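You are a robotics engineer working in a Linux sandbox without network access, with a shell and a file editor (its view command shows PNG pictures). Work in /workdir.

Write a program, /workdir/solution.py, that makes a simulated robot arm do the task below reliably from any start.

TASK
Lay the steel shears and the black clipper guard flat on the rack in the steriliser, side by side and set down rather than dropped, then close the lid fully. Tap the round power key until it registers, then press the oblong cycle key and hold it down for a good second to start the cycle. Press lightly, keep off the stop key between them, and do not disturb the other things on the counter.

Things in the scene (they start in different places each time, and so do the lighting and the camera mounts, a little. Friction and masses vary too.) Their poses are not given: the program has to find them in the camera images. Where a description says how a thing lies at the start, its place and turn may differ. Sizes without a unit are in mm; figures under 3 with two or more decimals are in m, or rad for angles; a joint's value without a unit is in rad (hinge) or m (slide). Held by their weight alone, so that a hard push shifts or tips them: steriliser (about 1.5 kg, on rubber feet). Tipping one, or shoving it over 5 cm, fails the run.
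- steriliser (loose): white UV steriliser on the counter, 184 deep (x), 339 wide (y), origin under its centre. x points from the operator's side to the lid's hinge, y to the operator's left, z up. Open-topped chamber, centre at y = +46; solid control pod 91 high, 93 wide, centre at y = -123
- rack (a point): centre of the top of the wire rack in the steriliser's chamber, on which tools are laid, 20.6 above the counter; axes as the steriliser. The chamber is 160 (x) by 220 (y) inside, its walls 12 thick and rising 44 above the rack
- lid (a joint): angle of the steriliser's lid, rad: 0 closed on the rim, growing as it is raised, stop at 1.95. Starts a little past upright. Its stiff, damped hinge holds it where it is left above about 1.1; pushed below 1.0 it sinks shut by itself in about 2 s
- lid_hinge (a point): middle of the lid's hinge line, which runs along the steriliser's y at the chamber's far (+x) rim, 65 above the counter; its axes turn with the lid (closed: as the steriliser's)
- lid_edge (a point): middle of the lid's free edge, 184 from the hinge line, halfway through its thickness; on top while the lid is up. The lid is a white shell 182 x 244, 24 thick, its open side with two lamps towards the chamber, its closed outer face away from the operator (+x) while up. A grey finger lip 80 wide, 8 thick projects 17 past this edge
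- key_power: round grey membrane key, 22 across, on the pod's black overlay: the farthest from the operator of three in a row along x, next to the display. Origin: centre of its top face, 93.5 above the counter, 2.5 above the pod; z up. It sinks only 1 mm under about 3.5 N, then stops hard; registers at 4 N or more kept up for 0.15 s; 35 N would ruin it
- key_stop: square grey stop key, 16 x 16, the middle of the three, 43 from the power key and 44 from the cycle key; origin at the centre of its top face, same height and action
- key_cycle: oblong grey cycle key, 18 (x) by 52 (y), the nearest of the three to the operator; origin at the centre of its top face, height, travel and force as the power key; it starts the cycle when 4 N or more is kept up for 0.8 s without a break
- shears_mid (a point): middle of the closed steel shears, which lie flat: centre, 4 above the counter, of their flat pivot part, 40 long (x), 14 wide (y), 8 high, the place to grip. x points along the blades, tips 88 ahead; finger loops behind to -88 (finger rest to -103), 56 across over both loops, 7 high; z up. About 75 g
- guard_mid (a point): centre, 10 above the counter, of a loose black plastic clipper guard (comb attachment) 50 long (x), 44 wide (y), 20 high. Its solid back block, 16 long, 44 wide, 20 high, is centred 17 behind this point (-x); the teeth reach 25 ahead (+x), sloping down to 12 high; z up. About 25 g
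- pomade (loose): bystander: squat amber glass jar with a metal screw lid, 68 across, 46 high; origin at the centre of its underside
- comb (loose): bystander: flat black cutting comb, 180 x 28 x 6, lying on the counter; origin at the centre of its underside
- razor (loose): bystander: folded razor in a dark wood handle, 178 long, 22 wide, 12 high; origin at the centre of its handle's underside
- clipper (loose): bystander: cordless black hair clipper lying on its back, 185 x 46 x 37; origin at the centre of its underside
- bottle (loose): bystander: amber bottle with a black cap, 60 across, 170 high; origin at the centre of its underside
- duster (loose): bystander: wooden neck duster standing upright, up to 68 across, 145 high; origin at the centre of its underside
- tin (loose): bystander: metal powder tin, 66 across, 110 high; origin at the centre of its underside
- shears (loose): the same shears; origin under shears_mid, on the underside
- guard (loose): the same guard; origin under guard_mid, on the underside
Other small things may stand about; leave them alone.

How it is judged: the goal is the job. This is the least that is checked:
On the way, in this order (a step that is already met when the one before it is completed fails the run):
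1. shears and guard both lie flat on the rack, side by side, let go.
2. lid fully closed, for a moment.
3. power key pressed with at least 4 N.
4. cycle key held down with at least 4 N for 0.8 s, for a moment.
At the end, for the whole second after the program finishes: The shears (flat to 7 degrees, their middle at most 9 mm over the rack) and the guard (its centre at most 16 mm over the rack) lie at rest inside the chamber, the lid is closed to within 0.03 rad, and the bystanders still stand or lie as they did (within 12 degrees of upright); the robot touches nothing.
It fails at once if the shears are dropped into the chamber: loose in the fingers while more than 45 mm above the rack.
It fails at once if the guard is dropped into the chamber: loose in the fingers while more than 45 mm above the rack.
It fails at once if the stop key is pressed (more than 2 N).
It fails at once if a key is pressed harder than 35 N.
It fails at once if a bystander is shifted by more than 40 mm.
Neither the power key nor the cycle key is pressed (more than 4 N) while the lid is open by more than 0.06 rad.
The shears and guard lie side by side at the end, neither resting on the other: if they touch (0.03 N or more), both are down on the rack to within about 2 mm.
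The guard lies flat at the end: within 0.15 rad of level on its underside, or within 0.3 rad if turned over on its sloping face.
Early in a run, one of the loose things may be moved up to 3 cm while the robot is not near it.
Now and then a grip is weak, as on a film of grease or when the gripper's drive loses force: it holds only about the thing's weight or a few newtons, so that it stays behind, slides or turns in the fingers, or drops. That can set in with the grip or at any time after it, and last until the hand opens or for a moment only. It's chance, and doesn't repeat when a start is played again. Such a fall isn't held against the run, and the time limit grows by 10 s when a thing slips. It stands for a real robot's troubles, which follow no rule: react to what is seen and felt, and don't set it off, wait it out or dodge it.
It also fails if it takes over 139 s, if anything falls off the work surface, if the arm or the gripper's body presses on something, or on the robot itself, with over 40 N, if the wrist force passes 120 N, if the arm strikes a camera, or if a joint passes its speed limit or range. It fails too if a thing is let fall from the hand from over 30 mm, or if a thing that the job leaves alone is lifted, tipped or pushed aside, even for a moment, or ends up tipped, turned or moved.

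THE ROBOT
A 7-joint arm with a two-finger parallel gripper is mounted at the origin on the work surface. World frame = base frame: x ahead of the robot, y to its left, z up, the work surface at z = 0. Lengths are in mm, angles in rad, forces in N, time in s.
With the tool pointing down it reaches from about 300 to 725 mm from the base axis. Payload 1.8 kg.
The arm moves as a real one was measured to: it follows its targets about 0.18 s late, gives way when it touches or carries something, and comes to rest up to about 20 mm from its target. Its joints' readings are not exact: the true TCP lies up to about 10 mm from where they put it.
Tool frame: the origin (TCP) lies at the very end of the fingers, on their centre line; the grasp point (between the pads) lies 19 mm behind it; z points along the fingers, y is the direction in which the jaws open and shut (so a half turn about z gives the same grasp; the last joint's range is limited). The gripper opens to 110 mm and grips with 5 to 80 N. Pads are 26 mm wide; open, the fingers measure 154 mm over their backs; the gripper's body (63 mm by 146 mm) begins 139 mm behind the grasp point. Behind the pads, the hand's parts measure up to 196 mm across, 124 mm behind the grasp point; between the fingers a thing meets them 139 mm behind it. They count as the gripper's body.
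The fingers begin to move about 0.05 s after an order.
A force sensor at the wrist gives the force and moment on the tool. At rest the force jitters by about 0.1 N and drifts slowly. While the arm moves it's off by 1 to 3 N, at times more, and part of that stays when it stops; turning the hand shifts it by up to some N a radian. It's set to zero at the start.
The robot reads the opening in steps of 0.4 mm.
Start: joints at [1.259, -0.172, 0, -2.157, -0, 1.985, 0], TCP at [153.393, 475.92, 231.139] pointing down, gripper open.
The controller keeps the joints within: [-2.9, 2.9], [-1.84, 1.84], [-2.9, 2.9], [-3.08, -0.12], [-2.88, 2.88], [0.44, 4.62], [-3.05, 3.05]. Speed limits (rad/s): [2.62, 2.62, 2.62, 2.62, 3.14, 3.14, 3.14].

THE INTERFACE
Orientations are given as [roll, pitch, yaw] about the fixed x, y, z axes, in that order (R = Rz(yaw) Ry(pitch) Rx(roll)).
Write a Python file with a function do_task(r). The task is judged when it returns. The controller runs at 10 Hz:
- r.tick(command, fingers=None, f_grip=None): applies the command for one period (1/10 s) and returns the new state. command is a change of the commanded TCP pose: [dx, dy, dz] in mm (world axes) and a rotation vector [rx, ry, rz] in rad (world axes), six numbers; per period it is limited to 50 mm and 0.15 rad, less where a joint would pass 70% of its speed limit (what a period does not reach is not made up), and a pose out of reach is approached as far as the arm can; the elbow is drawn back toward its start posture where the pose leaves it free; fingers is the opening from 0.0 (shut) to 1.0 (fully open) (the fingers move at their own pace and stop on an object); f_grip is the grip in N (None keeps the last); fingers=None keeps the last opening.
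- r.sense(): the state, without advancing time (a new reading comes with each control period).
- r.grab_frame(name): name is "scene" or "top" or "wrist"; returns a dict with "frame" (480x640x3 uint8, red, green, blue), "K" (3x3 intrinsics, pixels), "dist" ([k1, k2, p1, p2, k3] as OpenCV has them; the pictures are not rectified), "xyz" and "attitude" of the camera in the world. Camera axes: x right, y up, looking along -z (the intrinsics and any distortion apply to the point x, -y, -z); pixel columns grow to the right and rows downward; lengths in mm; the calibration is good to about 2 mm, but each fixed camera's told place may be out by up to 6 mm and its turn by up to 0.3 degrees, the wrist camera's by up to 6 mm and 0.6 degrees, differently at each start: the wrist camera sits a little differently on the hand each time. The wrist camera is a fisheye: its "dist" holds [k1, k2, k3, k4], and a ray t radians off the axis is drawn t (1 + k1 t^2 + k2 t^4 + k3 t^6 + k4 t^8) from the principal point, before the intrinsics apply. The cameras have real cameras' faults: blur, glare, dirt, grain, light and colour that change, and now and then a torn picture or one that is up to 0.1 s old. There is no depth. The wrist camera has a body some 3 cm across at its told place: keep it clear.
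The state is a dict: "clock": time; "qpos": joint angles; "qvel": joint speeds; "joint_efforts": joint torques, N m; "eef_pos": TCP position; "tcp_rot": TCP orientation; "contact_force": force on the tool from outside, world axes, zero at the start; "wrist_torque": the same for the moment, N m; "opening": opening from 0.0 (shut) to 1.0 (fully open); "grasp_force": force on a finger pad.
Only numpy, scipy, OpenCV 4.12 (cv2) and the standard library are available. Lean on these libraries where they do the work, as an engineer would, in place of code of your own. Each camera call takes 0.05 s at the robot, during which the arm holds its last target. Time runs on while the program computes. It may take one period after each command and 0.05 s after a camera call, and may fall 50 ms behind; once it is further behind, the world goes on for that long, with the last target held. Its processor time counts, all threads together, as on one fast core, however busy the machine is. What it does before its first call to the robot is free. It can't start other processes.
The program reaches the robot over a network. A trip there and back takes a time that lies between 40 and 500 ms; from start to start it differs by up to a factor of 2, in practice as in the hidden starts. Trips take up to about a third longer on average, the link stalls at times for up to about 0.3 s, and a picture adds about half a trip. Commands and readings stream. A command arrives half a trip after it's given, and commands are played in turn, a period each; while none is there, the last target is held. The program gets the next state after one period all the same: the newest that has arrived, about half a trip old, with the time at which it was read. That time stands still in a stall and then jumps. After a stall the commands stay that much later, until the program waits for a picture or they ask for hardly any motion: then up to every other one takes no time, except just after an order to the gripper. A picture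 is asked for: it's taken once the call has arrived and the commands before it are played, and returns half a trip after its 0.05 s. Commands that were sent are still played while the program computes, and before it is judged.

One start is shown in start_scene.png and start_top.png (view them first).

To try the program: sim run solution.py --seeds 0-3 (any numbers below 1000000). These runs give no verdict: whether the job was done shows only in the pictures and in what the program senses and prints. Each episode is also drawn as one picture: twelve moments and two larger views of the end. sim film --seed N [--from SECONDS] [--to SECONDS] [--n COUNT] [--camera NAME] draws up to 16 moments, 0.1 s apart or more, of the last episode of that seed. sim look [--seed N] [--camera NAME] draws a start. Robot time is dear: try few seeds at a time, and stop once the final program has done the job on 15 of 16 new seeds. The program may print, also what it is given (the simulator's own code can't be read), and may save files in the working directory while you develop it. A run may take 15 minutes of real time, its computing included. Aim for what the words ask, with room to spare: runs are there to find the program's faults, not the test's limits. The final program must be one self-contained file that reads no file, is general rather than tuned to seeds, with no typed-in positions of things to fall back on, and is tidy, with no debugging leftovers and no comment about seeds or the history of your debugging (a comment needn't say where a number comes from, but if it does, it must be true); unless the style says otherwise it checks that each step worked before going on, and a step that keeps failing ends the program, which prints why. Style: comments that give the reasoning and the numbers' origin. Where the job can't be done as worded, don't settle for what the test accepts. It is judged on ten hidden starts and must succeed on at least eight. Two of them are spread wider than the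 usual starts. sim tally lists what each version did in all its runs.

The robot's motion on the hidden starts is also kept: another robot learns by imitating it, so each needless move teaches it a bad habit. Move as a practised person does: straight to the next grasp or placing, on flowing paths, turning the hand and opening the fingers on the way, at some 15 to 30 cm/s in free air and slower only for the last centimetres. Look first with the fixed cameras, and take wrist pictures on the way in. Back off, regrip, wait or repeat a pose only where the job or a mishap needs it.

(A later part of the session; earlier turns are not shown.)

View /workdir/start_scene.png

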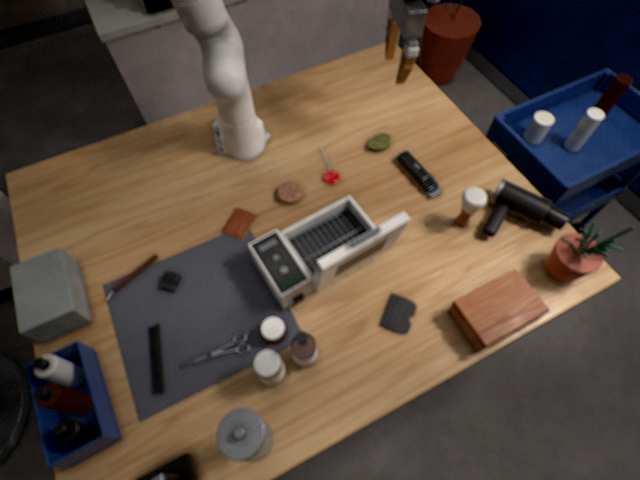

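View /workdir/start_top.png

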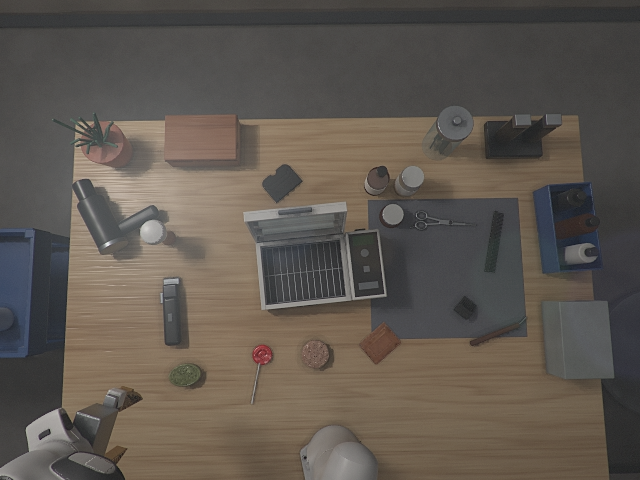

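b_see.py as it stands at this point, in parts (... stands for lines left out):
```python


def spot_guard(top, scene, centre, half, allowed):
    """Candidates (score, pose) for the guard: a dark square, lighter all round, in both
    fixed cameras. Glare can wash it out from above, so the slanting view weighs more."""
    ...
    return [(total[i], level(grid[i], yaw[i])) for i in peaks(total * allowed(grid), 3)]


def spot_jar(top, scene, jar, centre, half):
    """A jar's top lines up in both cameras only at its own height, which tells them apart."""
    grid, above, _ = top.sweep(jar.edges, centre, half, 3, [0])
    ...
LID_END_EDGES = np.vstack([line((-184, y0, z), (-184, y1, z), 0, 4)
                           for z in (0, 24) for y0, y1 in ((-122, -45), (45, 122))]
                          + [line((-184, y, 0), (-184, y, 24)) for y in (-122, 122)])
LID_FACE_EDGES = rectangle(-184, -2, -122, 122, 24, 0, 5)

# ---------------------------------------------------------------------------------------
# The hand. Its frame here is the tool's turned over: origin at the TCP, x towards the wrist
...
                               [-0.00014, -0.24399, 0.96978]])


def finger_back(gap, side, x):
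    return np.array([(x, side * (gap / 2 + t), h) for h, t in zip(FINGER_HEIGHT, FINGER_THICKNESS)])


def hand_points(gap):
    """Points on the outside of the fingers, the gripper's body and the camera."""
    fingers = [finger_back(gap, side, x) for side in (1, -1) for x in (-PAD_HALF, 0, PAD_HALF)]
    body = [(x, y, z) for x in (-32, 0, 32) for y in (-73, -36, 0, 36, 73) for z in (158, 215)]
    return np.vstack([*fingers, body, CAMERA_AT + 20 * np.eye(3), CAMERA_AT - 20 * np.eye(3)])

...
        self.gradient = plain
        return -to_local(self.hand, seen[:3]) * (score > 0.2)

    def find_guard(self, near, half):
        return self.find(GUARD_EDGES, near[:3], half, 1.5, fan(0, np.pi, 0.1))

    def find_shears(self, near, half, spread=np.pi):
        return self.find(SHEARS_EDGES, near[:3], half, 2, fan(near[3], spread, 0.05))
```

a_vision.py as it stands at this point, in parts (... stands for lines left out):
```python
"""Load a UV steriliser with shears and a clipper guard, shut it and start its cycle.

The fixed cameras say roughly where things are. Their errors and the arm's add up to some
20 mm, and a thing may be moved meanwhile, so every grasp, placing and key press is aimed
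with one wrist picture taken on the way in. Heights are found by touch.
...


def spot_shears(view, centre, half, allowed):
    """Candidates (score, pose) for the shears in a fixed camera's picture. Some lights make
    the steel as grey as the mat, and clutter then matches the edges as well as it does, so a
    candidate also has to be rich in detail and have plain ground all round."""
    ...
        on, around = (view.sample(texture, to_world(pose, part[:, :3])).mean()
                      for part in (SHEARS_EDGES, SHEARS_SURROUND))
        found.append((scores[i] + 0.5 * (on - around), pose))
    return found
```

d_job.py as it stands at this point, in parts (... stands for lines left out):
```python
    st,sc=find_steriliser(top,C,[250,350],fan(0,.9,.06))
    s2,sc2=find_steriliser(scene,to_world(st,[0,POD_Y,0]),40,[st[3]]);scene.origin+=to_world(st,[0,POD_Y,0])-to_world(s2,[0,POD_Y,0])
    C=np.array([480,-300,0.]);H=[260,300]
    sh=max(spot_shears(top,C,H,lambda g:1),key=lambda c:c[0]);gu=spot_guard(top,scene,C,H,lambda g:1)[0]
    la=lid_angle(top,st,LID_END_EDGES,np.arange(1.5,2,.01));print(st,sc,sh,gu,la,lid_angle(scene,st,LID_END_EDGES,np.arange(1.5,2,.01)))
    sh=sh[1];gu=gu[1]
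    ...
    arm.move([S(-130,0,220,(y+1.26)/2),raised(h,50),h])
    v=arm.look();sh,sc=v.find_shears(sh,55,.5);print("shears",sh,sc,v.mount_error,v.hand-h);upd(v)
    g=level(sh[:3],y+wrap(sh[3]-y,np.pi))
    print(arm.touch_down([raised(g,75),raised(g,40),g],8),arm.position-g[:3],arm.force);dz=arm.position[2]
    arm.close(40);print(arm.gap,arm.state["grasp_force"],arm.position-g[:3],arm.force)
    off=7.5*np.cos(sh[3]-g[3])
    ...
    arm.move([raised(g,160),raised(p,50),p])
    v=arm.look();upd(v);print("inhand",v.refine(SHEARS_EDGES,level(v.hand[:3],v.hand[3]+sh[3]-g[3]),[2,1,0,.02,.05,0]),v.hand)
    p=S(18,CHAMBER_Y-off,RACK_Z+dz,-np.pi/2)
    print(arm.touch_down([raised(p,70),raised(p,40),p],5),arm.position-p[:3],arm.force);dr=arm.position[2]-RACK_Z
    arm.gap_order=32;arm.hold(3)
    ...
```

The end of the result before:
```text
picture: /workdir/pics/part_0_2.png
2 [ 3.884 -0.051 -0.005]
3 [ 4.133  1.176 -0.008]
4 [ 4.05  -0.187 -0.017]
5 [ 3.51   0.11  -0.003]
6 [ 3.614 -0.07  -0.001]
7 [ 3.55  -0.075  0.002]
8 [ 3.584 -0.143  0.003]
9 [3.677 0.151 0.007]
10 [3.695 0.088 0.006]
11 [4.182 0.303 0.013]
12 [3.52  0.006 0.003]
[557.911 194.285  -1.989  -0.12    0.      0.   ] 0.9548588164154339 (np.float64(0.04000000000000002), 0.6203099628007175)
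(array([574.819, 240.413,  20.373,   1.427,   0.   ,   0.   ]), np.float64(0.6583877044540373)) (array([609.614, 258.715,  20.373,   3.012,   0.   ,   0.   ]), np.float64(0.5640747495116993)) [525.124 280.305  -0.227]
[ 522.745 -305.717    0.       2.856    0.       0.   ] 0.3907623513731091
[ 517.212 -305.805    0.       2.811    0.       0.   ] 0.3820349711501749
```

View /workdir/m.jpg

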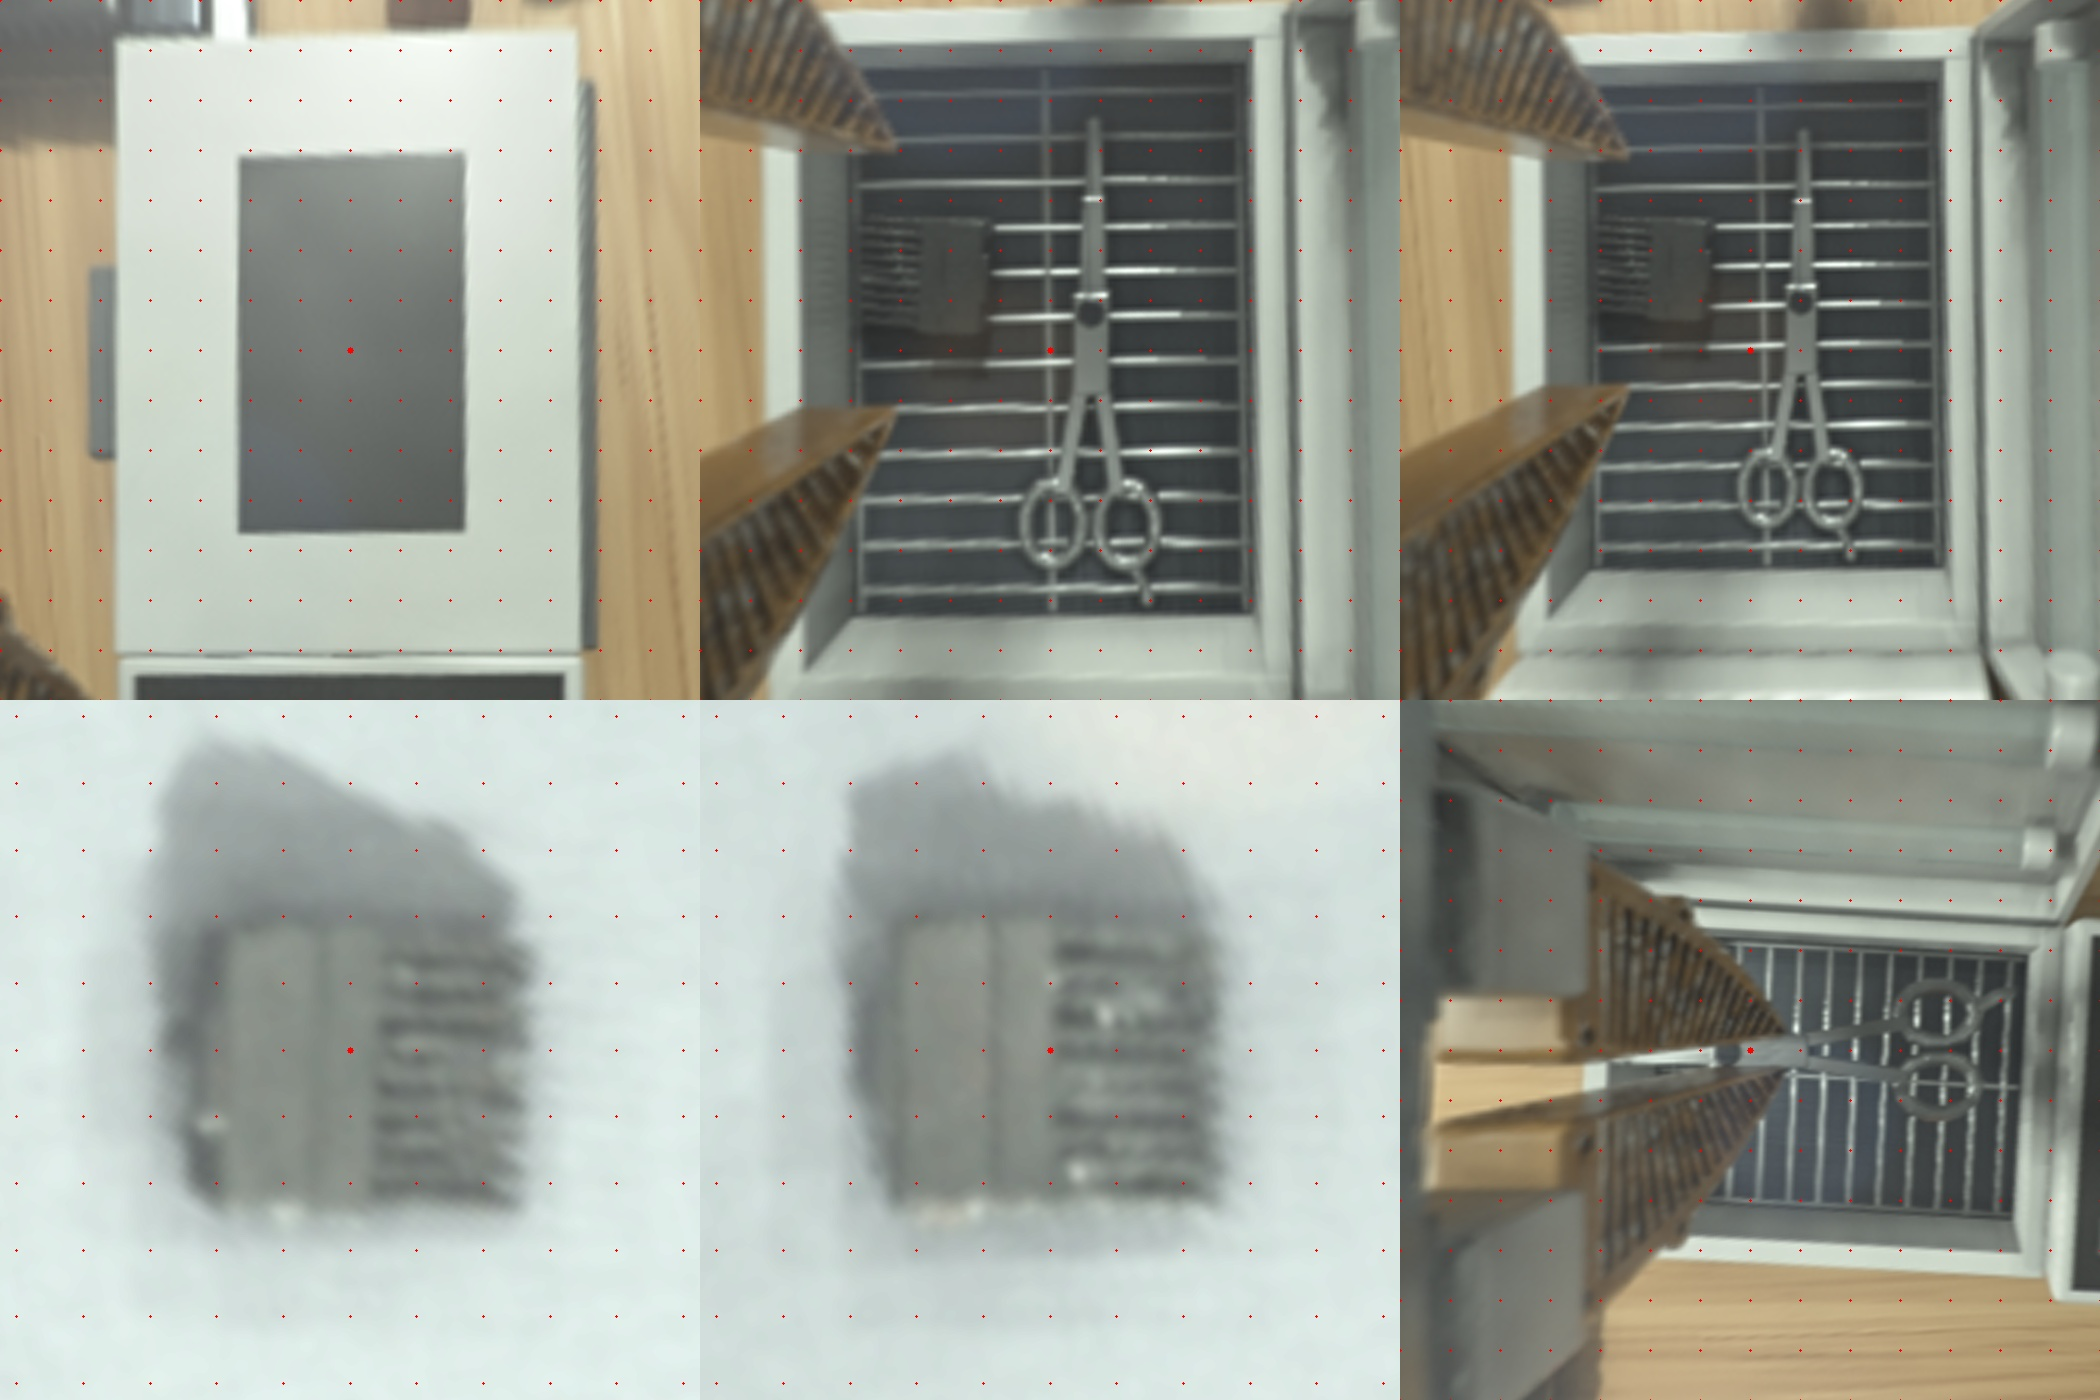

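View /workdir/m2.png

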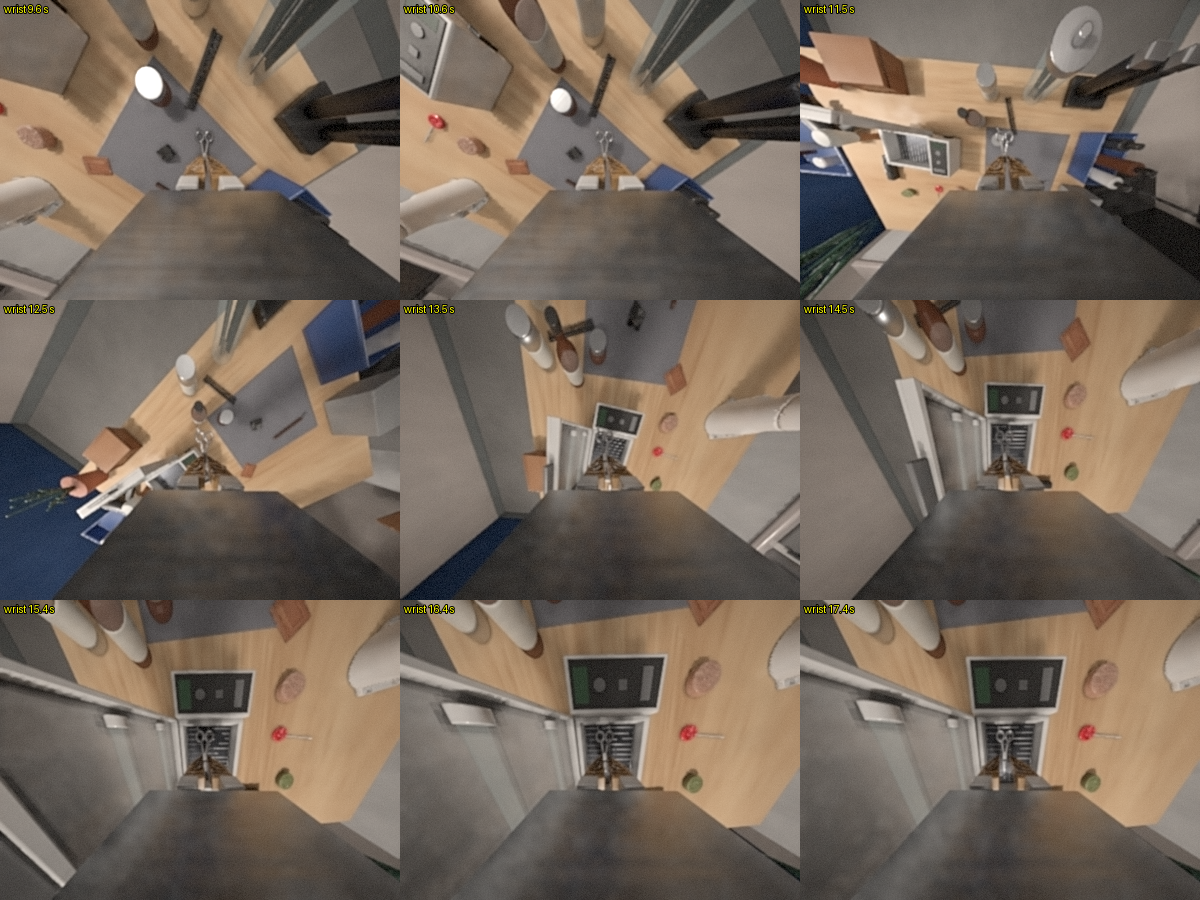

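```bash
cd /workdir; python3 - <<'E'
s=open("b_see.py").read()
s=s.replace('''LID_FACE_EDGES = rectangle(-184, -2, -122, 122, 24, 0, 5)
''','''LID_FACE_EDGES = np.vstack([rectangle(-184, -2, -122, 122, 26, 0, 8),
                            rectangle(-137, -47, -75, 75, 27, -1, 4)])  # dark window, measured
''')
s=s.replace('''    fingers = [finger_back(gap, side, x) for side in (1, -1) for x in (-PAD_HALF, 0, PAD_HALF)]
''','''    fingers = [finger_back(gap, side, x, np.linspace(0, 143, 14))
               for side in (1, -1) for x in (-PAD_HALF, PAD_HALF)]
''')
i=s.index("def finger_back");j=s.index("def hand_points")
s=s[:i]+'''def finger_back(gap, side, x, heights=FINGER_HEIGHT):
    y = side * (gap / 2 + np.interp(heights, FINGER_HEIGHT, FINGER_THICKNESS))
    return np.c_[x + 0 * y, y, heights]


'''+s[j:]
i=s.index("def spot_guard");j=s.index("def spot_jar")
s=s[:i]+'''def spot_guard(views, centre, half, allowed):
    """The best (score, pose) for the guard on the counter: a dark square, with lighter ground
    all round, in all the views together, since glare can wash it out in any one of them."""
    ring = cv2.circle(np.zeros((31, 31), np.uint8), (15, 15), 15, 1)  # 45 mm: past its corners
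    total = 0
    for view in views:
        grid, scores, yaw = view.sweep(GUARD_OUTLINE, centre, half, 3, fan(0, np.pi / 2, 0.17))
        light = np.log(12 + view.sample(view.rgb.max(2).astype(np.float32), grid + 14 * UP))
        contrast = cv2.erode(cv2.blur(light, (7, 7)), ring) - cv2.blur(light, (11, 11))
        total += cv2.dilate(scores + contrast.clip(-1, 0.45), np.ones((3, 3))) / len(views)
    best = peak(total * allowed(grid))
    return total[best], level(grid[best], yaw[best])


def spot_guard_on_rack(view, steriliser):
    """(score, pose) of the guard in the chamber. It is as dark as the floor there, so it is
    found as the patch that lacks the rack's light wires (along x, 18 apart, measured)."""
    x, y = np.meshgrid(np.arange(-74.0, 75), CHAMBER_Y + np.arange(-104.0, 105))
    grid = to_world(steriliser, np.dstack([x, y, RACK_Z + 0 * x]))
    light = cv2.blur(np.log(12 + view.sample(view.grey, grid + 8 * UP)), (11, 1))
    ridges = cv2.morphologyEx(light, cv2.MORPH_TOPHAT, np.ones((9, 1)))
    wires = cv2.dilate(ridges, np.ones((21, 1)))
    wires = np.maximum(wires / np.median(wires), 1 - view.sample(view.clear, grid)).clip(0, 1)
    bare = 1 - cv2.blur(wires, (41, 27), borderType=cv2.BORDER_REPLICATE)
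    bare *= (np.abs(x) < 59) & (np.abs(y - CHAMBER_Y) < 89)  # half its width from the walls
    return bare.max(), level(grid[peak(bare)], steriliser[3])


'''+s[j:]
i=s.index("    def find_guard")
s=s[:i]+'''    def find_guard(self, near, half):
        """The guard's outline is nearly square and its shadow can pass for part of it, so the
        fits a quarter turn apart are ranked by fine detail: the teeth have it, the block not."""
        first, _ = self.find(GUARD_EDGES, near[:3], half, 2, fan(0, np.pi, 0.13))
        texture, fits = texture_map(self), []
        for quarter in range(4):
            pose, score = self.find(GUARD_EDGES, first[:3], 8, 1.5,
                                    fan(first[3] + quarter * np.pi / 2, 0.2, 0.1))
            teeth, block = (self.sample(texture, to_world(pose, line((x, -14, 17), (x, 14, 17))[:, :3]))
                            for x in (11, -15))
            fits.append((score + 0.3 * (teeth - block).mean(), pose, score))
        return max(fits, key=lambda fit: fit[0])[1:]

    def shears_in_hand(self, expected):
        """The shears' pose in the hand's frame. A weak grip lets them slide along the pads and
        swing about the jaws' axis; the expected pose stands unless another is clearly better."""
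        edges = SHEARS_EDGES * [1, 1, 1, 1, 1, 1, 0]  # in the hand's shade no side is the lighter

        def fit(slide, swing):
            pose = np.r_[4 * UP, expected[3], swing, 0]
            pose[:3] = to_world(pose, [(expected[0] + slide) * np.cos(expected[3]), 0, -4])
            seen = np.r_[to_world(self.hand, pose[:3]), self.hand[3] + pose[3], swing, 0]
            return self.score(edges, seen) - 0.05 * (abs(slide) > 4 or swing != 0), pose

        fits = [fit(slide, swing) for slide in range(-20, 21, 4)
                for swing in (0, *fan(1.05, 0.5, 0.125), *fan(-1.05, 0.5, 0.125))]
        best = max(fits, key=lambda fit: fit[0])[1]
        return best if best[4] or abs(best[0] - expected[0]) > 5 else expected
'''
open("b_see.py","w").write(s)

s=open("a_vision.py").read()
s=s.replace('''"""Candidates (score, pose) for the shears in a fixed camera's picture.''','''"""The best (score, pose) for the shears anywhere in a wide area.''').replace("    return found\n","    return max(found, key=lambda candidate: candidate[0])\n")
open("a_vision.py","w").write(s)

s=open("c_arm.py").read()
i=s.index("    def touch_down");j=s.index("    def look")
s=s[:i]+'''    def touch_down(self, poses, doubt, abort=lambda: False):
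        """Come down along the poses, the last of which should just touch, give or take doubt.
        Ends resting lightly on whatever was met; returns whether something was."""
        end = poses[-1]

        def met():
            # Motion alone shifts the force by up to 3 N, so a small rise needs a stall too.
            stalled = self.goal[2] < self.position[2] - 2 and self.velocity[2] > -10
            return abort() or self.push > 6 or (self.push > 1.5 and stalled)

        touched = (self.move([*poses[:-1], raised(end, -doubt - 2)],
                             easing(NEAR_SPEED, TOUCH_SPEED, 2 * doubt + 5), met, end[2] + doubt + 3)
                   or self.move([raised(end, -doubt - 20)], TOUCH_SPEED / 3, met, np.inf))
        if touched:
            self.relax()
        return touched

    def relax(self):
        """Take the load off a contact, all but 2 mm of spring."""
        self.step(raised(self.goal, self.position[2] - 2 - self.goal[2]))

'''+s[j:]
s=s.replace('''    def force(self):
        return np.array(self.state["contact_force"])
''','''    def push(self):
        """Upward force on the hand, over what the drifting sensor last read in free air."""
        return self.state["contact_force"][2] - np.median(self.free_air)
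''').replace("        self.mount_error = None\n","        self.free_air = [0.0] * 11\n        self.mount_error = None\n")
s=s.replace("            self.learn_trim()\n","            self.learn_trim()\n            self.free_air = self.free_air[1:] + [self.state[\"contact_force\"][2]]\n")
s=s.replace('''class Arm:''','''def easing(fast, slow, last):
    """Speeds along a path: fast, then slow for its last so many mm."""
    return lambda to_go: np.interp(to_go, [last, last + (fast - slow) / 4], [slow, fast])


class Arm:''')
s=s.replace("speed(path) if","speed(to_go) if").replace("        limit = np.minimum(speed(","        to_go = length.sum() - np.r_[0, np.cumsum(length)]\n        limit = np.minimum(speed(").replace("ramp = 2 * ACCELERATION * np.r_[0, np.cumsum(length)]","ramp = -2 * ACCELERATION * to_go")
s=s.replace("""a function of the path's
        points.""","""a function of the way still
        to go.""").replace("280.0, 150.0, 30.0","280.0, 180.0, 30.0")
open("c_arm.py","w").write(s)
E
cat > d_job.py <<'E'


# ---------------------------------------------------------------------------------------
# The job
# ---------------------------------------------------------------------------------------

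# ends: extent along its own x. grips: (turn of the hand from its x, width between the jaws,
# x of the place gripped); that place is a little towards the heavy end.
Tool = namedtuple("Tool", "name edges ends height grips force")
SHEARS = Tool("shears", SHEARS_EDGES, (-103, 88), 8, ((0, 14, -3),), 45)
GUARD = Tool("guard", GUARD_EDGES, (-25, 25), 20, ((0, 44, -6), (np.pi / 2, 50, 0)), 30)

# Where to search: what the arm can reach with the hand down, and a margin.
WORKSPACE, WORKSPACE_HALF, REACH = np.array([460.0, 0, 0]), (290, 620), (270, 790)
JAW_MARGIN = 13  # on each side of a tool: twice the aiming and tracking errors together
HOVER_Z = 130  # fingertips for a wrist picture: above the tin (110) and the pod
ARRIVE = easing(FREE_SPEED, 45, 8)  # a picture may be 0.1 s old, so be slow when it is taken
# The shears only fit lengthwise. At this x the gripper's body (+-73) stays on the near side of
# the hinge, and the guard has 20 mm to spare on each side between the blades and the near wall.
SHEARS_X, GUARD_X = 18, -34
LID_STOP = 1.95
KEY_FORCE, KEY_SURE = 9.0, 6.0  # aimed for, and counted as pressed: 4 N plus the sensor's error
TRIES = 5


def box_distance(points, low, high):
    """Signed distance of points from an axis-aligned box."""
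    beyond = np.maximum(np.array(low) - points, points - np.array(high))
    return np.linalg.norm(beyond.clip(0), axis=-1) + beyond.max(-1).clip(None, 0)


def shortfall(have, want):
    return max(0.0, want - have)


def at_height(pose, z):
    return raised(pose, z - pose[2])


class Job:
    def __init__(self, robot):
        self.robot, self.arm = robot, Arm(robot)
        self.home = self.arm.goal
        self.steriliser, self.lid, self.jars = None, LID_STOP, []
        self.poses = {}  # by name: where each tool was last known to be
        self.z_error, self.z_doubt = 0.0, 8.0  # reported less true height; known once touched

    # ----- the scene -----

    def survey(self, tools):
        """Find the steriliser, the jars and the given tools with the fixed cameras."""
        for _ in range(3):
            top, scene = (View(self.robot.grab_frame(name)) for name in ("top", "scene"))
            self.steriliser, score = find_steriliser(top, WORKSPACE, WORKSPACE_HALF, fan(0, 0.9, 0.06))
            missing = "steriliser"
            if score < 0.6:
                continue
            # The two cameras disagree by up to some 15 mm; the pod lines them up.
            other, score = find_steriliser(scene, self.pod, 40, [self.steriliser[3]])
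            if score > 0.5:
                scene.origin += self.pod - to_world(other, [0, POD_Y, 0])
            angle, score = lid_angle(top, self.steriliser, LID_END_EDGES, fan(1.7, 0.25, 0.01))
            self.lid = angle if score > 0.4 else LID_STOP
            self.jars = [spot_jar(top, scene, jar, WORKSPACE, np.add(WORKSPACE_HALF, (120, 0)))
                         for jar in JARS]
            for tool in tools:
                found = self.spot(tool, [scene, top], WORKSPACE, WORKSPACE_HALF)
                if found is None:
                    missing = tool.name
                    break
                self.poses[tool.name] = found
            else:
                return
        raise Failure(f"cannot find the {missing}")

    def spot(self, tool, views, centre, half):
        """A tool's rough pose on the open counter, or None."""
        def allowed(grid):
            radius = np.hypot(grid[..., 0], grid[..., 1])
            return (self.ground(grid) == 0) & (radius > REACH[0]) & (radius < REACH[1])

        if tool is SHEARS:
            score, pose = spot_shears(views[-1], centre, half, allowed)
            return pose if score > 0.62 else None
        score, pose = spot_guard(views, centre, half, allowed)
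        return pose if score > 0.8 else None

    @property
    def pod(self):
        return to_world(self.steriliser, [0, POD_Y, 0])

    def over(self, x, y, z, yaw=0.0, pitch=0.0):
        """The hand's pose for a place and heading in the steriliser's frame."""
        place = to_world(self.steriliser, [x, y, 0])[:2]
        return np.r_[place, z + self.z_error, self.steriliser[3] + yaw, pitch, 0]

    def ground(self, points):
        """Height of what lies under the points: counter, rack, rim or pod."""
        p = to_local(self.steriliser, points)
        x, y = np.abs(p[..., 0]), p[..., 1]
        return np.select([(x > 92) | (np.abs(y) > 169), y < POD_Y + 47,
                          (x < CHAMBER_HALF[0]) & (np.abs(y - CHAMBER_Y) < CHAMBER_HALF[1])],
                         [0, POD_Z, RACK_Z], RIM_Z)

    def clearance(self, points):
        """Least distance of world points from the steriliser and the jars."""
        p = to_local(self.steriliser, points)
        (x, y), on_lid = CHAMBER_HALF, to_local(lid_pose(self.steriliser, self.lid), points)
        distances = [np.maximum(box_distance(p, (-92, -169, -50), (92, 169, RIM_Z)),
                                -box_distance(p, (-x, CHAMBER_Y - y, -99), (x, CHAMBER_Y + y, 999))),
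                     box_distance(p, (-92, -170, -50), (92, POD_Y + 47, POD_Z)),
                     box_distance(on_lid, (-201, -122, 0), (0, 122, 24))]
        for jar, place in zip(JARS, self.jars):
            distances.append(np.maximum(np.linalg.norm((points - place)[:, :2], axis=1) - jar.radius,
                                        points[:, 2] - jar.height))
        return min(d.min() for d in distances)

    def update_steriliser(self, view, free_height):
        pose, score = find_steriliser(view, self.pod, 55, fan(self.steriliser[3], 0.24, 0.06), free_height)
        if score > 0.6:
            self.steriliser = pose
        return score > 0.6

    def look_at_steriliser(self, free_height=True):
        for _ in range(3):
            view = self.arm.look()
            if self.update_steriliser(view, free_height):
                return view
        raise Failure("the wrist camera cannot find the steriliser")

    def resting(self, tool, pose):
        """The pose with the height and slope at which the tool comes to rest there: the lowest
        line under its centre of mass that stays above the ground along its length."""
        pose = level(pose[:3], pose[3])
        slopes, grip_x = fan(0, 0.8, 0.02), tool.grips[0][2]
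        along = np.linspace(tool.ends[0] + 5, tool.ends[1] - 5, 40)  # 5: the fit's error
        for _ in range(2):  # a sloping tool covers less ground
            run = along * np.cos(pose[4])
            under = self.ground(pose[:3] + np.outer(run, turn(pose[3])[:, 0]))
            heights = (under + np.outer(np.tan(slopes), run - grip_x)).max(1)
            pose[4] = slopes[heights.argmin()]
            pose[2] = heights.min() + grip_x * np.tan(pose[4])
        return pose

    # ----- getting about -----

    def travel(self, end, load=(), stop=None):
        """One arc up, across and down to end: the lowest and straightest that keeps the hand,
        and the load's points (in the hand's frame), 25 mm from everything."""
        start = self.arm.goal
        body = np.vstack([hand_points(max(self.arm.gap_order, 50)), *load])
        low = max(end[2] + 30, start[2])
        options = []
        for lift, swerve in ((0, 0), (40, 0), (0, 70), (40, 70), (80, 0), (80, 70), (60, 150), (130, 70)):
            up = level(np.r_[start[:2], low + lift], start[3])
            down = at_height(end, end[2] + 45 + lift)
            middle = (up + down) / 2 - np.r_[swerve * turn(self.steriliser[3])[:, 0], 0, 0, 0]
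            poses = [up] * int(up[2] > start[2] + 5) + [middle] * (swerve > 0) + [down, end]
            if np.linalg.norm((end - start)[:2]) < 60 and start[2] < end[2]:
                poses = [at_height(up, end[2]), end]
            path = curve([start, *poses], 30)
            # Close to the start there is no more room than the grasp had.
            wanted = np.minimum(25, np.linalg.norm((path - start)[:, :2], axis=1) / 2)
            lack = max(shortfall(self.clearance(to_world(pose, body)), want) * (want > 3)
                       for pose, want in zip(path, wanted))
            options.append((lack + len(options), poses))
            if lack == 0:
                break
        return self.arm.move(min(options, key=lambda option: option[0])[1], ARRIVE, stop)

    def hover(self, pose, gap):
        """Go to where the camera sees pose past the fingertips, setting the jaws on the way."""
        def set_jaws():
            if self.arm.goal[2] > RIM_Z + 20:
                self.arm.gap_order = gap

        z = max(HOVER_Z, pose[2] + 70)
        end = level(np.r_[pose[:2], z] - 25 * turn(pose[3])[:, 0], pose[3])
        while self.clearance(to_world(end, hand_points(gap))) < 18:
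            end = raised(end, 15)
        self.travel(end, stop=set_jaws)

    # ----- picking up -----

    def choose_grasp(self, tool, blocked=()):
        """(hand pose, width between the jaws): the least turning from here to the placing,
        unless a neighbour calls for the other pair of sides or for leaning away from it."""
        pose, now = self.poses[tool.name], self.arm.goal[3]
        final = self.steriliser[3] - np.pi / 2 * (tool is SHEARS)
        bearing, options = np.arctan2(pose[1], pose[0]), []
        for quarter, width, x in tool.grips:
            body = hand_points(width + 2 * JAW_MARGIN)
            for half_turn in (0, np.pi):
                yaw = bearing + wrap(pose[3] + quarter + half_turn - bearing)
                for lean in (0, -0.12, 0.12, -0.24, 0.24):
                    grasp = np.r_[to_world(pose, [x, 0, 0]), yaw, pose[4] * np.cos(yaw - pose[3]), lean]
                    cost = (abs(yaw - now) + 1.3 * abs(yaw - final) + 2.4 * quarter + 12 * abs(lean)
                            + 0.7 * shortfall(self.clearance(to_world(grasp, body)), 10)
                            + 100 * (abs(yaw - bearing) > 2.6)  # the last joint's range
                            + 10 * sum(abs(wrap(yaw - other, np.pi)) < 0.4 for other in blocked))
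                    options.append((cost, raised(grasp, self.z_error), width))
        return min(options, key=lambda option: option[0])[1:]

    def fit(self, tool, view, near, half):
        """The tool's pose near a guess and at its height, as the wrist sees it, and the score."""
        if tool is GUARD:
            return view.find_guard(near, half)
        return view.find(SHEARS_EDGES, near[:3], half, 2, fan(near[3], 0.6, 0.05))

    def search(self, tool, view):
        """The pose of a tool that fell somewhere under the hand, or None."""
        centre = self.poses[tool.name][:3] * [1, 1, 0]
        rough = self.spot(tool, [view], centre, 200)
        if rough is not None:
            pose, score = self.fit(tool, view, rough, 15)
            if score > 0.3:
                return pose
        if tool is GUARD:
            score, pose = spot_guard_on_rack(view, self.steriliser)
            if score > 0.45:
                return at_height(pose, RACK_Z)
            pose, score = view.find_guard(self.pod + POD_Z * UP, (85, 45))
            return at_height(pose, POD_Z) if score > 0.45 else None
        # On the steriliser the shears may lie at any height, and aslant across its rim.
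        fits = []
        for z in (RACK_Z, 45, 70, POD_Z):
            grid, scores, yaw = view.sweep(SHEARS_EDGES, np.r_[self.steriliser[:2], z], (130, 260), 2.5,
                                           fan(0, np.pi, 0.07))
            for i in peaks(scores, 4):
                pose = level(grid[i], yaw[i])
                for _ in range(2):
                    pose, score = view.refine(SHEARS_EDGES, self.resting(tool, pose), [3, 3, 0, 0.03, 0, 0])
                fits.append((score, pose))
        score, pose = max(fits, key=lambda fit: fit[0])
        return pose if score > 0.33 else None

    def aim(self, tool, fell):
        """Fix the tool's pose, and its neighbours', from the hover. False if it is not in sight."""
        for _ in range(2):
            view, near = self.arm.look(), self.poses[tool.name]
            if np.linalg.norm((self.pod - view.hand[:3])[:2]) < 300:
                self.update_steriliser(view, free_height=False)
            for i, (jar, place) in enumerate(zip(JARS, self.jars)):
                if np.linalg.norm(place - near[:3]) < 170:
                    pose, score = view.find(jar.edges, place, 45, 2, [0])
                    self.jars[i] = pose[:3] if score > 0.55 else place
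            # 55: the cameras' and the arm's errors, and the 30 by which it may have been moved
            pose, score = (None, 0) if fell else self.fit(tool, view, near, 55)
            if score < 0.3:
                pose = self.search(tool, view)
            if pose is not None:
                self.poses[tool.name] = pose
                return True
        return False

    def pick(self, tool, grasp, width):
        """Straddle the tool, rest the fingertips on the ground and grip. The shears are only
        8 high, less than the arm's error, hence the touch. False if something was in the way."""
        arm = self.arm
        arm.gap_order = width + 2 * JAW_MARGIN
        drop = arm.goal[2] - grasp[2]
        above = [np.r_[to_world(grasp, share * drop * UP), grasp[3:]] for share in (0.7, 0.35)]
        if abs(grasp[4]) > 0.05:  # propped up, with no ground under the grip
            arm.move([*above, raised(grasp, -5)], easing(NEAR_SPEED, TOUCH_SPEED, 12),
                     free_above=grasp[2] + 10)
            arm.hold(2)
        else:
            arm.touch_down([*above, grasp], self.z_doubt)
            if arm.position[2] - grasp[2] > self.z_doubt + 7 + abs(grasp[5]) * arm.gap_order / 2:
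                return False
        arm.gap_order, arm.grip = 0.0, tool.force
        arm.hold(4)  # the jaws shut in 0.2 s (measured); the grip is checked all along the carry
        return True

    # ----- laying down -----

    def apart(self, guard_place):
        """Room between the shears and a guard at that place, whichever way it is turned."""
        steel = to_world(self.poses[SHEARS.name], SHEARS_EDGES[:, :3])
        return np.linalg.norm((steel - guard_place[:3])[:, :2], axis=1).min() - np.hypot(25, 22)

    def guard_place(self):
        """(cost, hand pose) over the best free part of the rack; beside the blades as a rule."""
        blade_side = np.sign(np.sin(self.poses[SHEARS.name][3] - self.steriliser[3])) or 1
        body, options = hand_points(66), []
        for x in (GUARD_X, -44, -15, 5, 25, 40):
            for y in (35, 0, -35):
                for yaw in (0, -np.pi / 4):
                    pose = self.over(x, CHAMBER_Y + blade_side * y, RACK_Z, yaw)
                    options.append((shortfall(self.apart(pose), 8) - yaw
                                    + shortfall(self.clearance(to_world(pose, body)), 8), pose))
                    if options[-1][0] == 0:
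                        return options[-1]
        return min(options, key=lambda option: option[0])

    def placing(self, tool, held):
        """The hand's pose that puts the tool, held as given, level on its part of the rack."""
        if tool is SHEARS:  # with the camera towards the pod, which it aims by
            pose = self.over(SHEARS_X, CHAMBER_Y, RACK_Z, -np.pi / 2)
        else:
            pose = self.guard_place()[1]
        middle = (np.mean(tool.ends) - to_local(held, 4 * UP)[0]) * np.cos(held[3])
        return level(to_world(pose, [-middle, 0, 0]), pose[3])

    def lies_well(self, tool):
        """Whether a tool that got away lies flat on the rack with room for the other."""
        pose = self.poses[tool.name]
        if abs(pose[2] - RACK_Z) > 1:
            return False
        return self.guard_place()[0] < 8 if tool is SHEARS else self.apart(pose) > -3

    def lay(self, tool, width):
        """Carry the gripped tool to the rack, set it down and let go. True if the touch shows
        that it lies flat there; if not, its noted pose is only where to start looking."""
        arm, pose = self.arm, self.poses[tool.name]
        hand = np.r_[arm.position, arm.goal[3:]]
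        quarters = np.rint((pose[3] - hand[3]) / (np.pi / 2))
        # The jaws centre and square it; only its place along the pads is left as it was.
        held = level([to_local(hand, pose[:3])[0], 0, 0], quarters * np.pi / 2)
        touch_error = None if pose[4] or hand[5] else hand[2] - pose[2]

        def lost():
            if arm.gap > width / 2:
                self.poses[tool.name] = level(arm.position * [1, 1, 0], arm.state["tcp_rot"][2] + held[3])
            return arm.gap <= width / 2

        load = [to_world(held, tool.edges[::6, :3])]
        if tool is SHEARS:  # room for them to swing down, should the grip weaken
            load.append([(0, 0, -75)])
        if self.travel(at_height(self.placing(tool, held), HOVER_Z), load, lost):
            return False
        view = self.look_at_steriliser()
        if lost():
            return False
        if touch_error is not None:
            self.z_error, self.z_doubt = touch_error, 4.0
        if tool is SHEARS:
            held = view.shears_in_hand(held)
        else:
            seen, score = view.refine(SHEARS_EDGES, self.poses[SHEARS.name], [3, 3, 0, 0.03, 0, 0])
            if score > 0.4:
                self.poses[SHEARS.name] = seen
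        place = self.placing(tool, held)

        # A tool that has swung is landed on its low end, near where that end belongs.
        low_end = tool.ends[int(held[4] > 0)]

        def landing(swing):
            shift = 0.8 * low_end * np.cos(held[3]) * (1 - np.cos(swing))
            return level(to_world(place, [shift, 0, abs(low_end * np.sin(swing))]), place[3])

        first = landing(held[4])
        drop = max(arm.goal[2] - first[2], 10)
        if not arm.touch_down([raised(first, 0.7 * drop), raised(first, 0.35 * drop), first],
                              self.z_doubt, lost) and not held[4]:
            raise Failure("felt no rack under the " + tool.name)
        sure = not lost() and abs(arm.position[2] - place[2]) < self.z_doubt + 1
        if not sure and not lost():
            # It touched early, so it has turned or slid: lay it over in a lighter grip.
            arm.grip = 15
            arc = [landing(swing) for swing in np.linspace(held[4], 0, 6)[1:-1] if swing]
            arm.move([*arc, raised(place, -10)], 60, lambda: arm.push > 14, np.inf)
            arm.hold(LAG_TICKS)
            arm.relax()
        if sure:
            self.z_error, self.z_doubt = arm.position[2] - RACK_Z, 4.0
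        arm.gap_order = width + 18
        arm.hold(3)
        return sure

    def load(self, tool):
        """Get one tool onto the rack, going after it again whenever it gets away."""
        fell, blocked = False, []
        for _ in range(TRIES):
            grasp, width = self.choose_grasp(tool, blocked)
            if fell:  # its heading is unknown, so there is no point in turning yet
                grasp[3] = self.arm.goal[3]
            self.hover(grasp, STROKE if fell else width + 2 * JAW_MARGIN)
            if not self.aim(tool, fell):
                print(f"The {tool.name}: not under the hand, searching the whole counter.")
                self.travel(self.home)
                self.survey([tool])
                fell = False
            elif fell and self.lies_well(tool):
                return
            else:
                grasp, width = self.choose_grasp(tool, blocked)
                if not self.pick(tool, grasp, width):
                    print(f"The {tool.name}: the fingers met something on the way down.")
                    blocked.append(grasp[3])
                elif self.lay(tool, width):
                    return
                else:
                    print(f"The {tool.name} slipped; looking where to.")
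                    fell = True
        raise Failure(f"could not lay the {tool.name} on the rack in {TRIES} tries")

    # ----- lid and keys -----

    def push_lid(self, start, end):
        """Reach over the lid and draw it down from behind with the shut fingers, 30 mm below
        its edge and beside the lip, then carry on to above the power key."""
        origin, y = np.zeros(6), -38

        def contact(angle, pitch=0.0, standoff=0.0):
            tip, corner = to_world(lid_pose(origin, angle), [(-154, 0, 24), (-184, 0, 24)])
            # While the lid leans back, its corner meets the fingers' side before the tips arrive.
            x = max(tip[0], corner[0] - (corner[2] - tip[2]) * np.tan(pitch))
            return self.over(x + PAD_HALF + standoff, y, tip[2], pitch=pitch)

        # Far out, the hand points outwards so that the elbow stays bent.
        beyond = np.linalg.norm(contact(start, standoff=28)[:2]) - 700
        pitch = -np.arcsin(max(beyond, 0) / TOOL_LENGTH)
        behind = contact(start, pitch, 28)
        arc = [contact(angle, pitch * (angle - end) / (start - end))
               for angle in np.linspace(start, end, 8)]
        arc += [self.over(POWER_X - 35, POD_Y, max(arc[-1][2], 150)), self.over(POWER_X - 30, POD_Y, 140)]
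        pushing = np.linalg.norm(np.diff([behind, *arc], axis=0) * WEIGHT, axis=1).sum()

        def shut_jaws():
            if self.arm.goal[2] > RIM_Z + 50:
                self.arm.gap_order = 0.0

        def speed(to_go):
            # At 90 mm/s the damped hinge takes 2.5 N (measured), under half of what would tip
            # the steriliser; lower down the lid's own weight helps.
            return np.interp(pushing - to_go, [-30, 20, 130, 190], [FREE_SPEED, 90, 90, 130])

        top = 285  # the lid's lip stands 266 high at most
        self.arm.move([at_height(self.arm.goal, 200), self.over(55, y, top, pitch=pitch),
                       at_height(behind, top + self.z_error), behind, *arc], speed, shut_jaws, np.inf)

    def close_lid(self):
        """Let go of the lid at 0.5 rad, so that it has sunk shut when the hand is over the keys.
        If it has not, sweep it from its stop all the way down."""
        for start, end in ((self.lid, 0.5), (LID_STOP, 0.0), (LID_STOP, 0.0)):
            self.push_lid(start, end)
            for _ in range(5):
                view = self.look_at_steriliser(free_height=False)  # half the pod is hidden
                angle, score = lid_angle(view, self.steriliser, LID_FACE_EDGES, fan(0.5, 0.6, 0.01))
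                if score > 0.4 and angle < 0.055:
                    self.lid = 0.0
                    return
        raise Failure("the lid does not close")

    def press(self, name, x, seconds):
        """Press a key until the wrist has felt it held for that long without a break. The shut
        fingertips form a 26 mm edge along the row of keys, 22 mm short of the stop key."""
        arm = self.arm
        for _ in range(3):
            key = self.over(x, POD_Y, KEY_Z - 1)
            depth = KEY_FORCE / STIFFNESS
            lift = [at_height(arm.goal, key[2] + 35)] if arm.goal[2] < key[2] + 20 else []
            arm.move([*lift, raised(key, 30), raised(key, 12), raised(key, -depth)],
                     easing(NEAR_SPEED, 40, depth + 8), free_above=key[2] + 8)
            since = None
            for tick in range(50):
                now, force = arm.state["clock"], arm.push
                off = to_local(key, arm.position)
                on_key = abs(off[0]) < 12 and abs(off[1]) < 7
                since = (since or now) if force > KEY_SURE and on_key else None
                if since and now - since >= seconds:
                    self.z_error += off[2]
                    return
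                if tick > 2 * LAG_TICKS and not on_key:
                    break
                # Once the readings have caught up, trim the force slowly enough for their delay.
                error = KEY_FORCE - force if tick >= LAG_TICKS else 0
                arm.step(raised(arm.goal, -0.08 * error / STIFFNESS * (abs(error) > 2)))
        raise Failure(f"could not hold the {name} key down")

    def run(self):
        self.survey([SHEARS, GUARD])
        self.load(SHEARS)  # first, while they have the whole rack to themselves
        self.load(GUARD)
        self.close_lid()
        self.press("power", POWER_X, 0.2)
        self.press("cycle", CYCLE_X, 1.0)

    def withdraw(self):
        self.arm.move([at_height(self.arm.goal, max(self.arm.goal[2], KEY_Z + 60))])
        self.arm.hold(2)


def do_task(r):
    job = Job(r)
    try:
        job.run()
        print("Tools laid on the rack, lid shut, power and cycle keys pressed.")
    except Failure as reason:
        print(f"Stopped: {reason}.")
    job.withdraw()
E
cat >> z_log.py <<'E'


def _fmt(x):
    if isinstance(x,Tool):return x.name
    if isinstance(x,(tuple,list)):return "("+" ".join(_fmt(y) for y in x)+")"
    if isinstance(x,(float,np.floating)):return "%.2f"%x
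    return " ".join(str(x).split())
def _spy(o,n,extra=None):
    f=o[n] if isinstance(o,dict) else getattr(o,n)
    def g(*a,**k):
        x=f(*a,**k);print(" ",n,_fmt(x),_fmt(extra(*a)) if extra else "");return x
    if isinstance(o,dict):o[n]=g
    else:setattr(o,n,g)
for _n in ("spot_shears","spot_guard","spot_guard_on_rack","lid_angle"):_spy(globals(),_n)
_spy(Job,"update_steriliser",lambda j,*a:j.steriliser[:4]);_spy(Job,"fit",lambda j,t,v,*a:v.mount_error[:2]);_spy(Job,"search")
_spy(Job,"pick",lambda j,t,g,w:(g,w));_spy(WristView,"shears_in_hand",lambda v,e:(e[0],v.gap))
_spy(Arm,"touch_down",lambda a,p,*r:(a.state["clock"],a.position-p[-1][:3],a.push))
_spy(Job,"press",lambda j,n,x,s:(j.arm.state["clock"],to_local(j.over(x,POD_Y,0),j.arm.position)[:2],j.z_error,j.arm.push))
E
./go.sh 4 28 17
```

```text
seed 4: ran (43.68 s, 0.97 s of it while the program computed)
  peaks (forces smoothed over 0.04 s; joint_speed as a share of its limit): {'wrist_N': 14.63, 'joint_speed': 0.47}
  printed:
      lid_angle (1.78 0.80) 
      spot_shears (0.92 [ 485. -352.5 0. -1.74 0. 0. ]) 
      spot_guard (1.26 [ 643. -267. 0. -0.04 0. 0. ]) 
      fit ([ 482.23 -351.57 0. -1.77 0. 0. ] 0.82) [-1.86 -0.83]
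      touch_down True (9.20 [-0.7 1.38 3.91] 6.33)
      pick True ([ 482.81 -348.62 0. -1.77 0. 0. ] 14)
      update_steriliser True [526. 91.32 -5.85 -0.12]
      shears_in_hand [ 4.09 0. 0. -0. 0. 0. ] (4.09 7.71)
      touch_down True (15.18 [ 1.67 -0.9 0.58] 4.61)
      update_steriliser False [526. 91.32 -5.85 -0.12]
      fit ([ 646.35 -279.64 0. -1.68 0. 0. ] 0.51) [-1.86 -0.83]
      touch_down True (22.89 [-1.18 0.74 0.43] 2.85)
      pick True ([ 647.01 -273.67 4.18 1.46 0. 0. ] 44)
      update_steriliser True [526.19 88.84 -5.35 -0.12]
      touch_down True (28.92 [ 0.2 -0.15 0.07] 3.89)
      update_steriliser True [527.67 89.47 -5.35 -0.12]
      lid_angle (0.14 0.87) 
      update_steriliser True [528.11 90.21 -5.35 -0.12]
      lid_angle (0.01 0.81) 
      press None (37.92 [1.46 0.14] 2.51 11.38)
      press None (41.09 [-0.09 1.84] 1.94 12.91)
    Tools laid on the rack, lid shut, power and cycle keys pressed.
seed 4 drawn, picture: /workdir/pics/film_21_4.png
1 run
seed 28: ran (28.37 s, 1.46 s of it while the program computed)
  peaks (forces smoothed over 0.04 s; joint_speed as a share of its limit): {'wrist_N': 14.38, 'joint_speed': 0.38}
  printed:
      lid_angle (1.67 0.73) 
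      spot_shears (1.01 [ 455. -120. 0. 2.6 0. 0. ]) 
      spot_guard (1.26 [ 574. -279. 0. 0.47 0. 0. ]) 
      update_steriliser True [558.69 74.27 0. -0.13]
      fit ([ 467.89 -132.63 0. 2.53 0. 0. ] 0.74) [-3.76 -3.26]
      touch_down True (7.55 [-5.31 -1.77 7.54] 5.47)
      pick True ([ 470.33 -134.37 0. -0.62 0. 0.24] 14)
    The shears slipped; looking where to.
      update_steriliser True [557.9 74.97 0. -0.13]
      spot_shears (1.04 [ 470.39 -130.13 0. 2.67 0. 0. ]) 
      fit ([ 471.89 -129.44 0. 2.64 0. 0. ] 0.81) [-3.76 -3.26]
      search [ 471.89 -129.44 0. 2.64 0. 0. ] 
      touch_down True (11.98 [-5.7 -2.69 7.49] 7.08)
      pick True ([ 474.52 -130.89 0. -0.5 0. 0.24] 14)
    The shears slipped; looking where to.
      update_steriliser True [557.83 75.07 0. -0.13]
      spot_shears (1.09 [ 478.97 -125.55 0. 2.6 0. 0. ]) 
      fit ([ 477.91 -126.03 0. 2.6 0. 0. ] 0.80) [-3.76 -3.26]
      search [ 477.91 -126.03 0. 2.6 0. 0. ] 
      touch_down True (16.44 [-6.33 -4.68 7.61] 6.14)
      pick True ([ 480.49 -127.57 0. -0.54 0. 0.24] 14)
    The shears slipped; looking where to.
      update_steriliser True [557.76 75.33 0. -0.13]
      spot_shears (1.06 [ 483.63 -124.39 0. 2.6 0. 0. ]) 
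      fit ([ 483.06 -123.85 0. 2.6 0. 0. ] 0.75) [-3.76 -3.26]
      search [ 483.06 -123.85 0. 2.6 0. 0. ] 
      touch_down True (20.68 [-6.56 -4.56 7.62] 6.87)
      pick True ([ 485.63 -125.4 0. -0.54 0. 0.24] 14)
    The shears slipped; looking where to.
      update_steriliser True [557.8 75.54 0. -0.13]
      spot_shears (0.98 [ 488.06 -123.85 0. 2.6 0. 0. ]) 
      fit ([ 488.71 -120.76 0. 2.56 0. 0. ] 0.75) [-3.76 -3.26]
      search [ 488.71 -120.76 0. 2.56 0. 0. ] 
      touch_down True (24.93 [-7.3 -4.78 7.74] 5.86)
      pick True ([ 491.21 -122.42 0. -0.59 0. 0.24] 14)
    The shears slipped; looking where to.
    Stopped: could not lay the shears on the rack in 5 tries.
seed 28 drawn, picture: /workdir/pics/film_22_28.png
1 run
seed 17: ran (45.23 s, 0.92 s of it while the program computed)
  peaks (forces smoothed over 0.04 s; joint_speed as a share of its limit): {'wrist_N': 15.5, 'joint_speed': 0.47}
  printed:
      lid_angle (1.71 0.75) 
      spot_shears (0.85 [ 482.5 -382.5 0. 1.9 0. 0. ]) 
      spot_guard (1.06 [ 346. -321. 0. 0.13 0. 0. ]) 
      update_steriliser False [474.81 -15.38 0. 0.02]
      fit ([ 492.11 -404.91 0. 1.86 0. 0. ] 0.71) [-1.69 -1.57]
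      touch_down True (9.62 [-0.56 1.19 3.91] 9.48)
      pick True ([ 492.96 -407.78 0. -1.28 0. 0. ] 14)
      update_steriliser True [504.77 -13.83 5.89 -0.02]
      shears_in_hand [-1.75 0. 0. 3.14 0. 0. ] (-1.75 10.86)
      touch_down True (15.73 [-0.46 0.62 -0.18] 6.66)
      update_steriliser True [511.99 -21.57 5.89 -0.01]
      fit ([ 356.37 -339.28 0. -1.48 0. 0. ] 0.49) [-1.69 -1.57]
      touch_down True (23.84 [-2.43 -0.38 -0.08] 5.66)
      pick True ([ 355.81 -333.31 3.4 -1.48 0. 0. ] 44)
      update_steriliser True [506.85 -14.62 6.16 -0.03]
      touch_down True (30.12 [0.73 0.33 0.63] 4.58)
      update_steriliser True [511.03 -13.41 6.16 -0.03]
      lid_angle (0.14 0.86) 
      update_steriliser True [510.53 -12.84 6.16 -0.02]
      lid_angle (-0.03 0.75) 
      press None (39.33 [1.16 1.77] 3.33 13.22)
      press None (42.52 [-0.15 1.98] 2.84 14.49)
    Tools laid on the rack, lid shut, power and cycle keys pressed.
seed 17 drawn, picture: /workdir/pics/film_23_17.png
1 run
```

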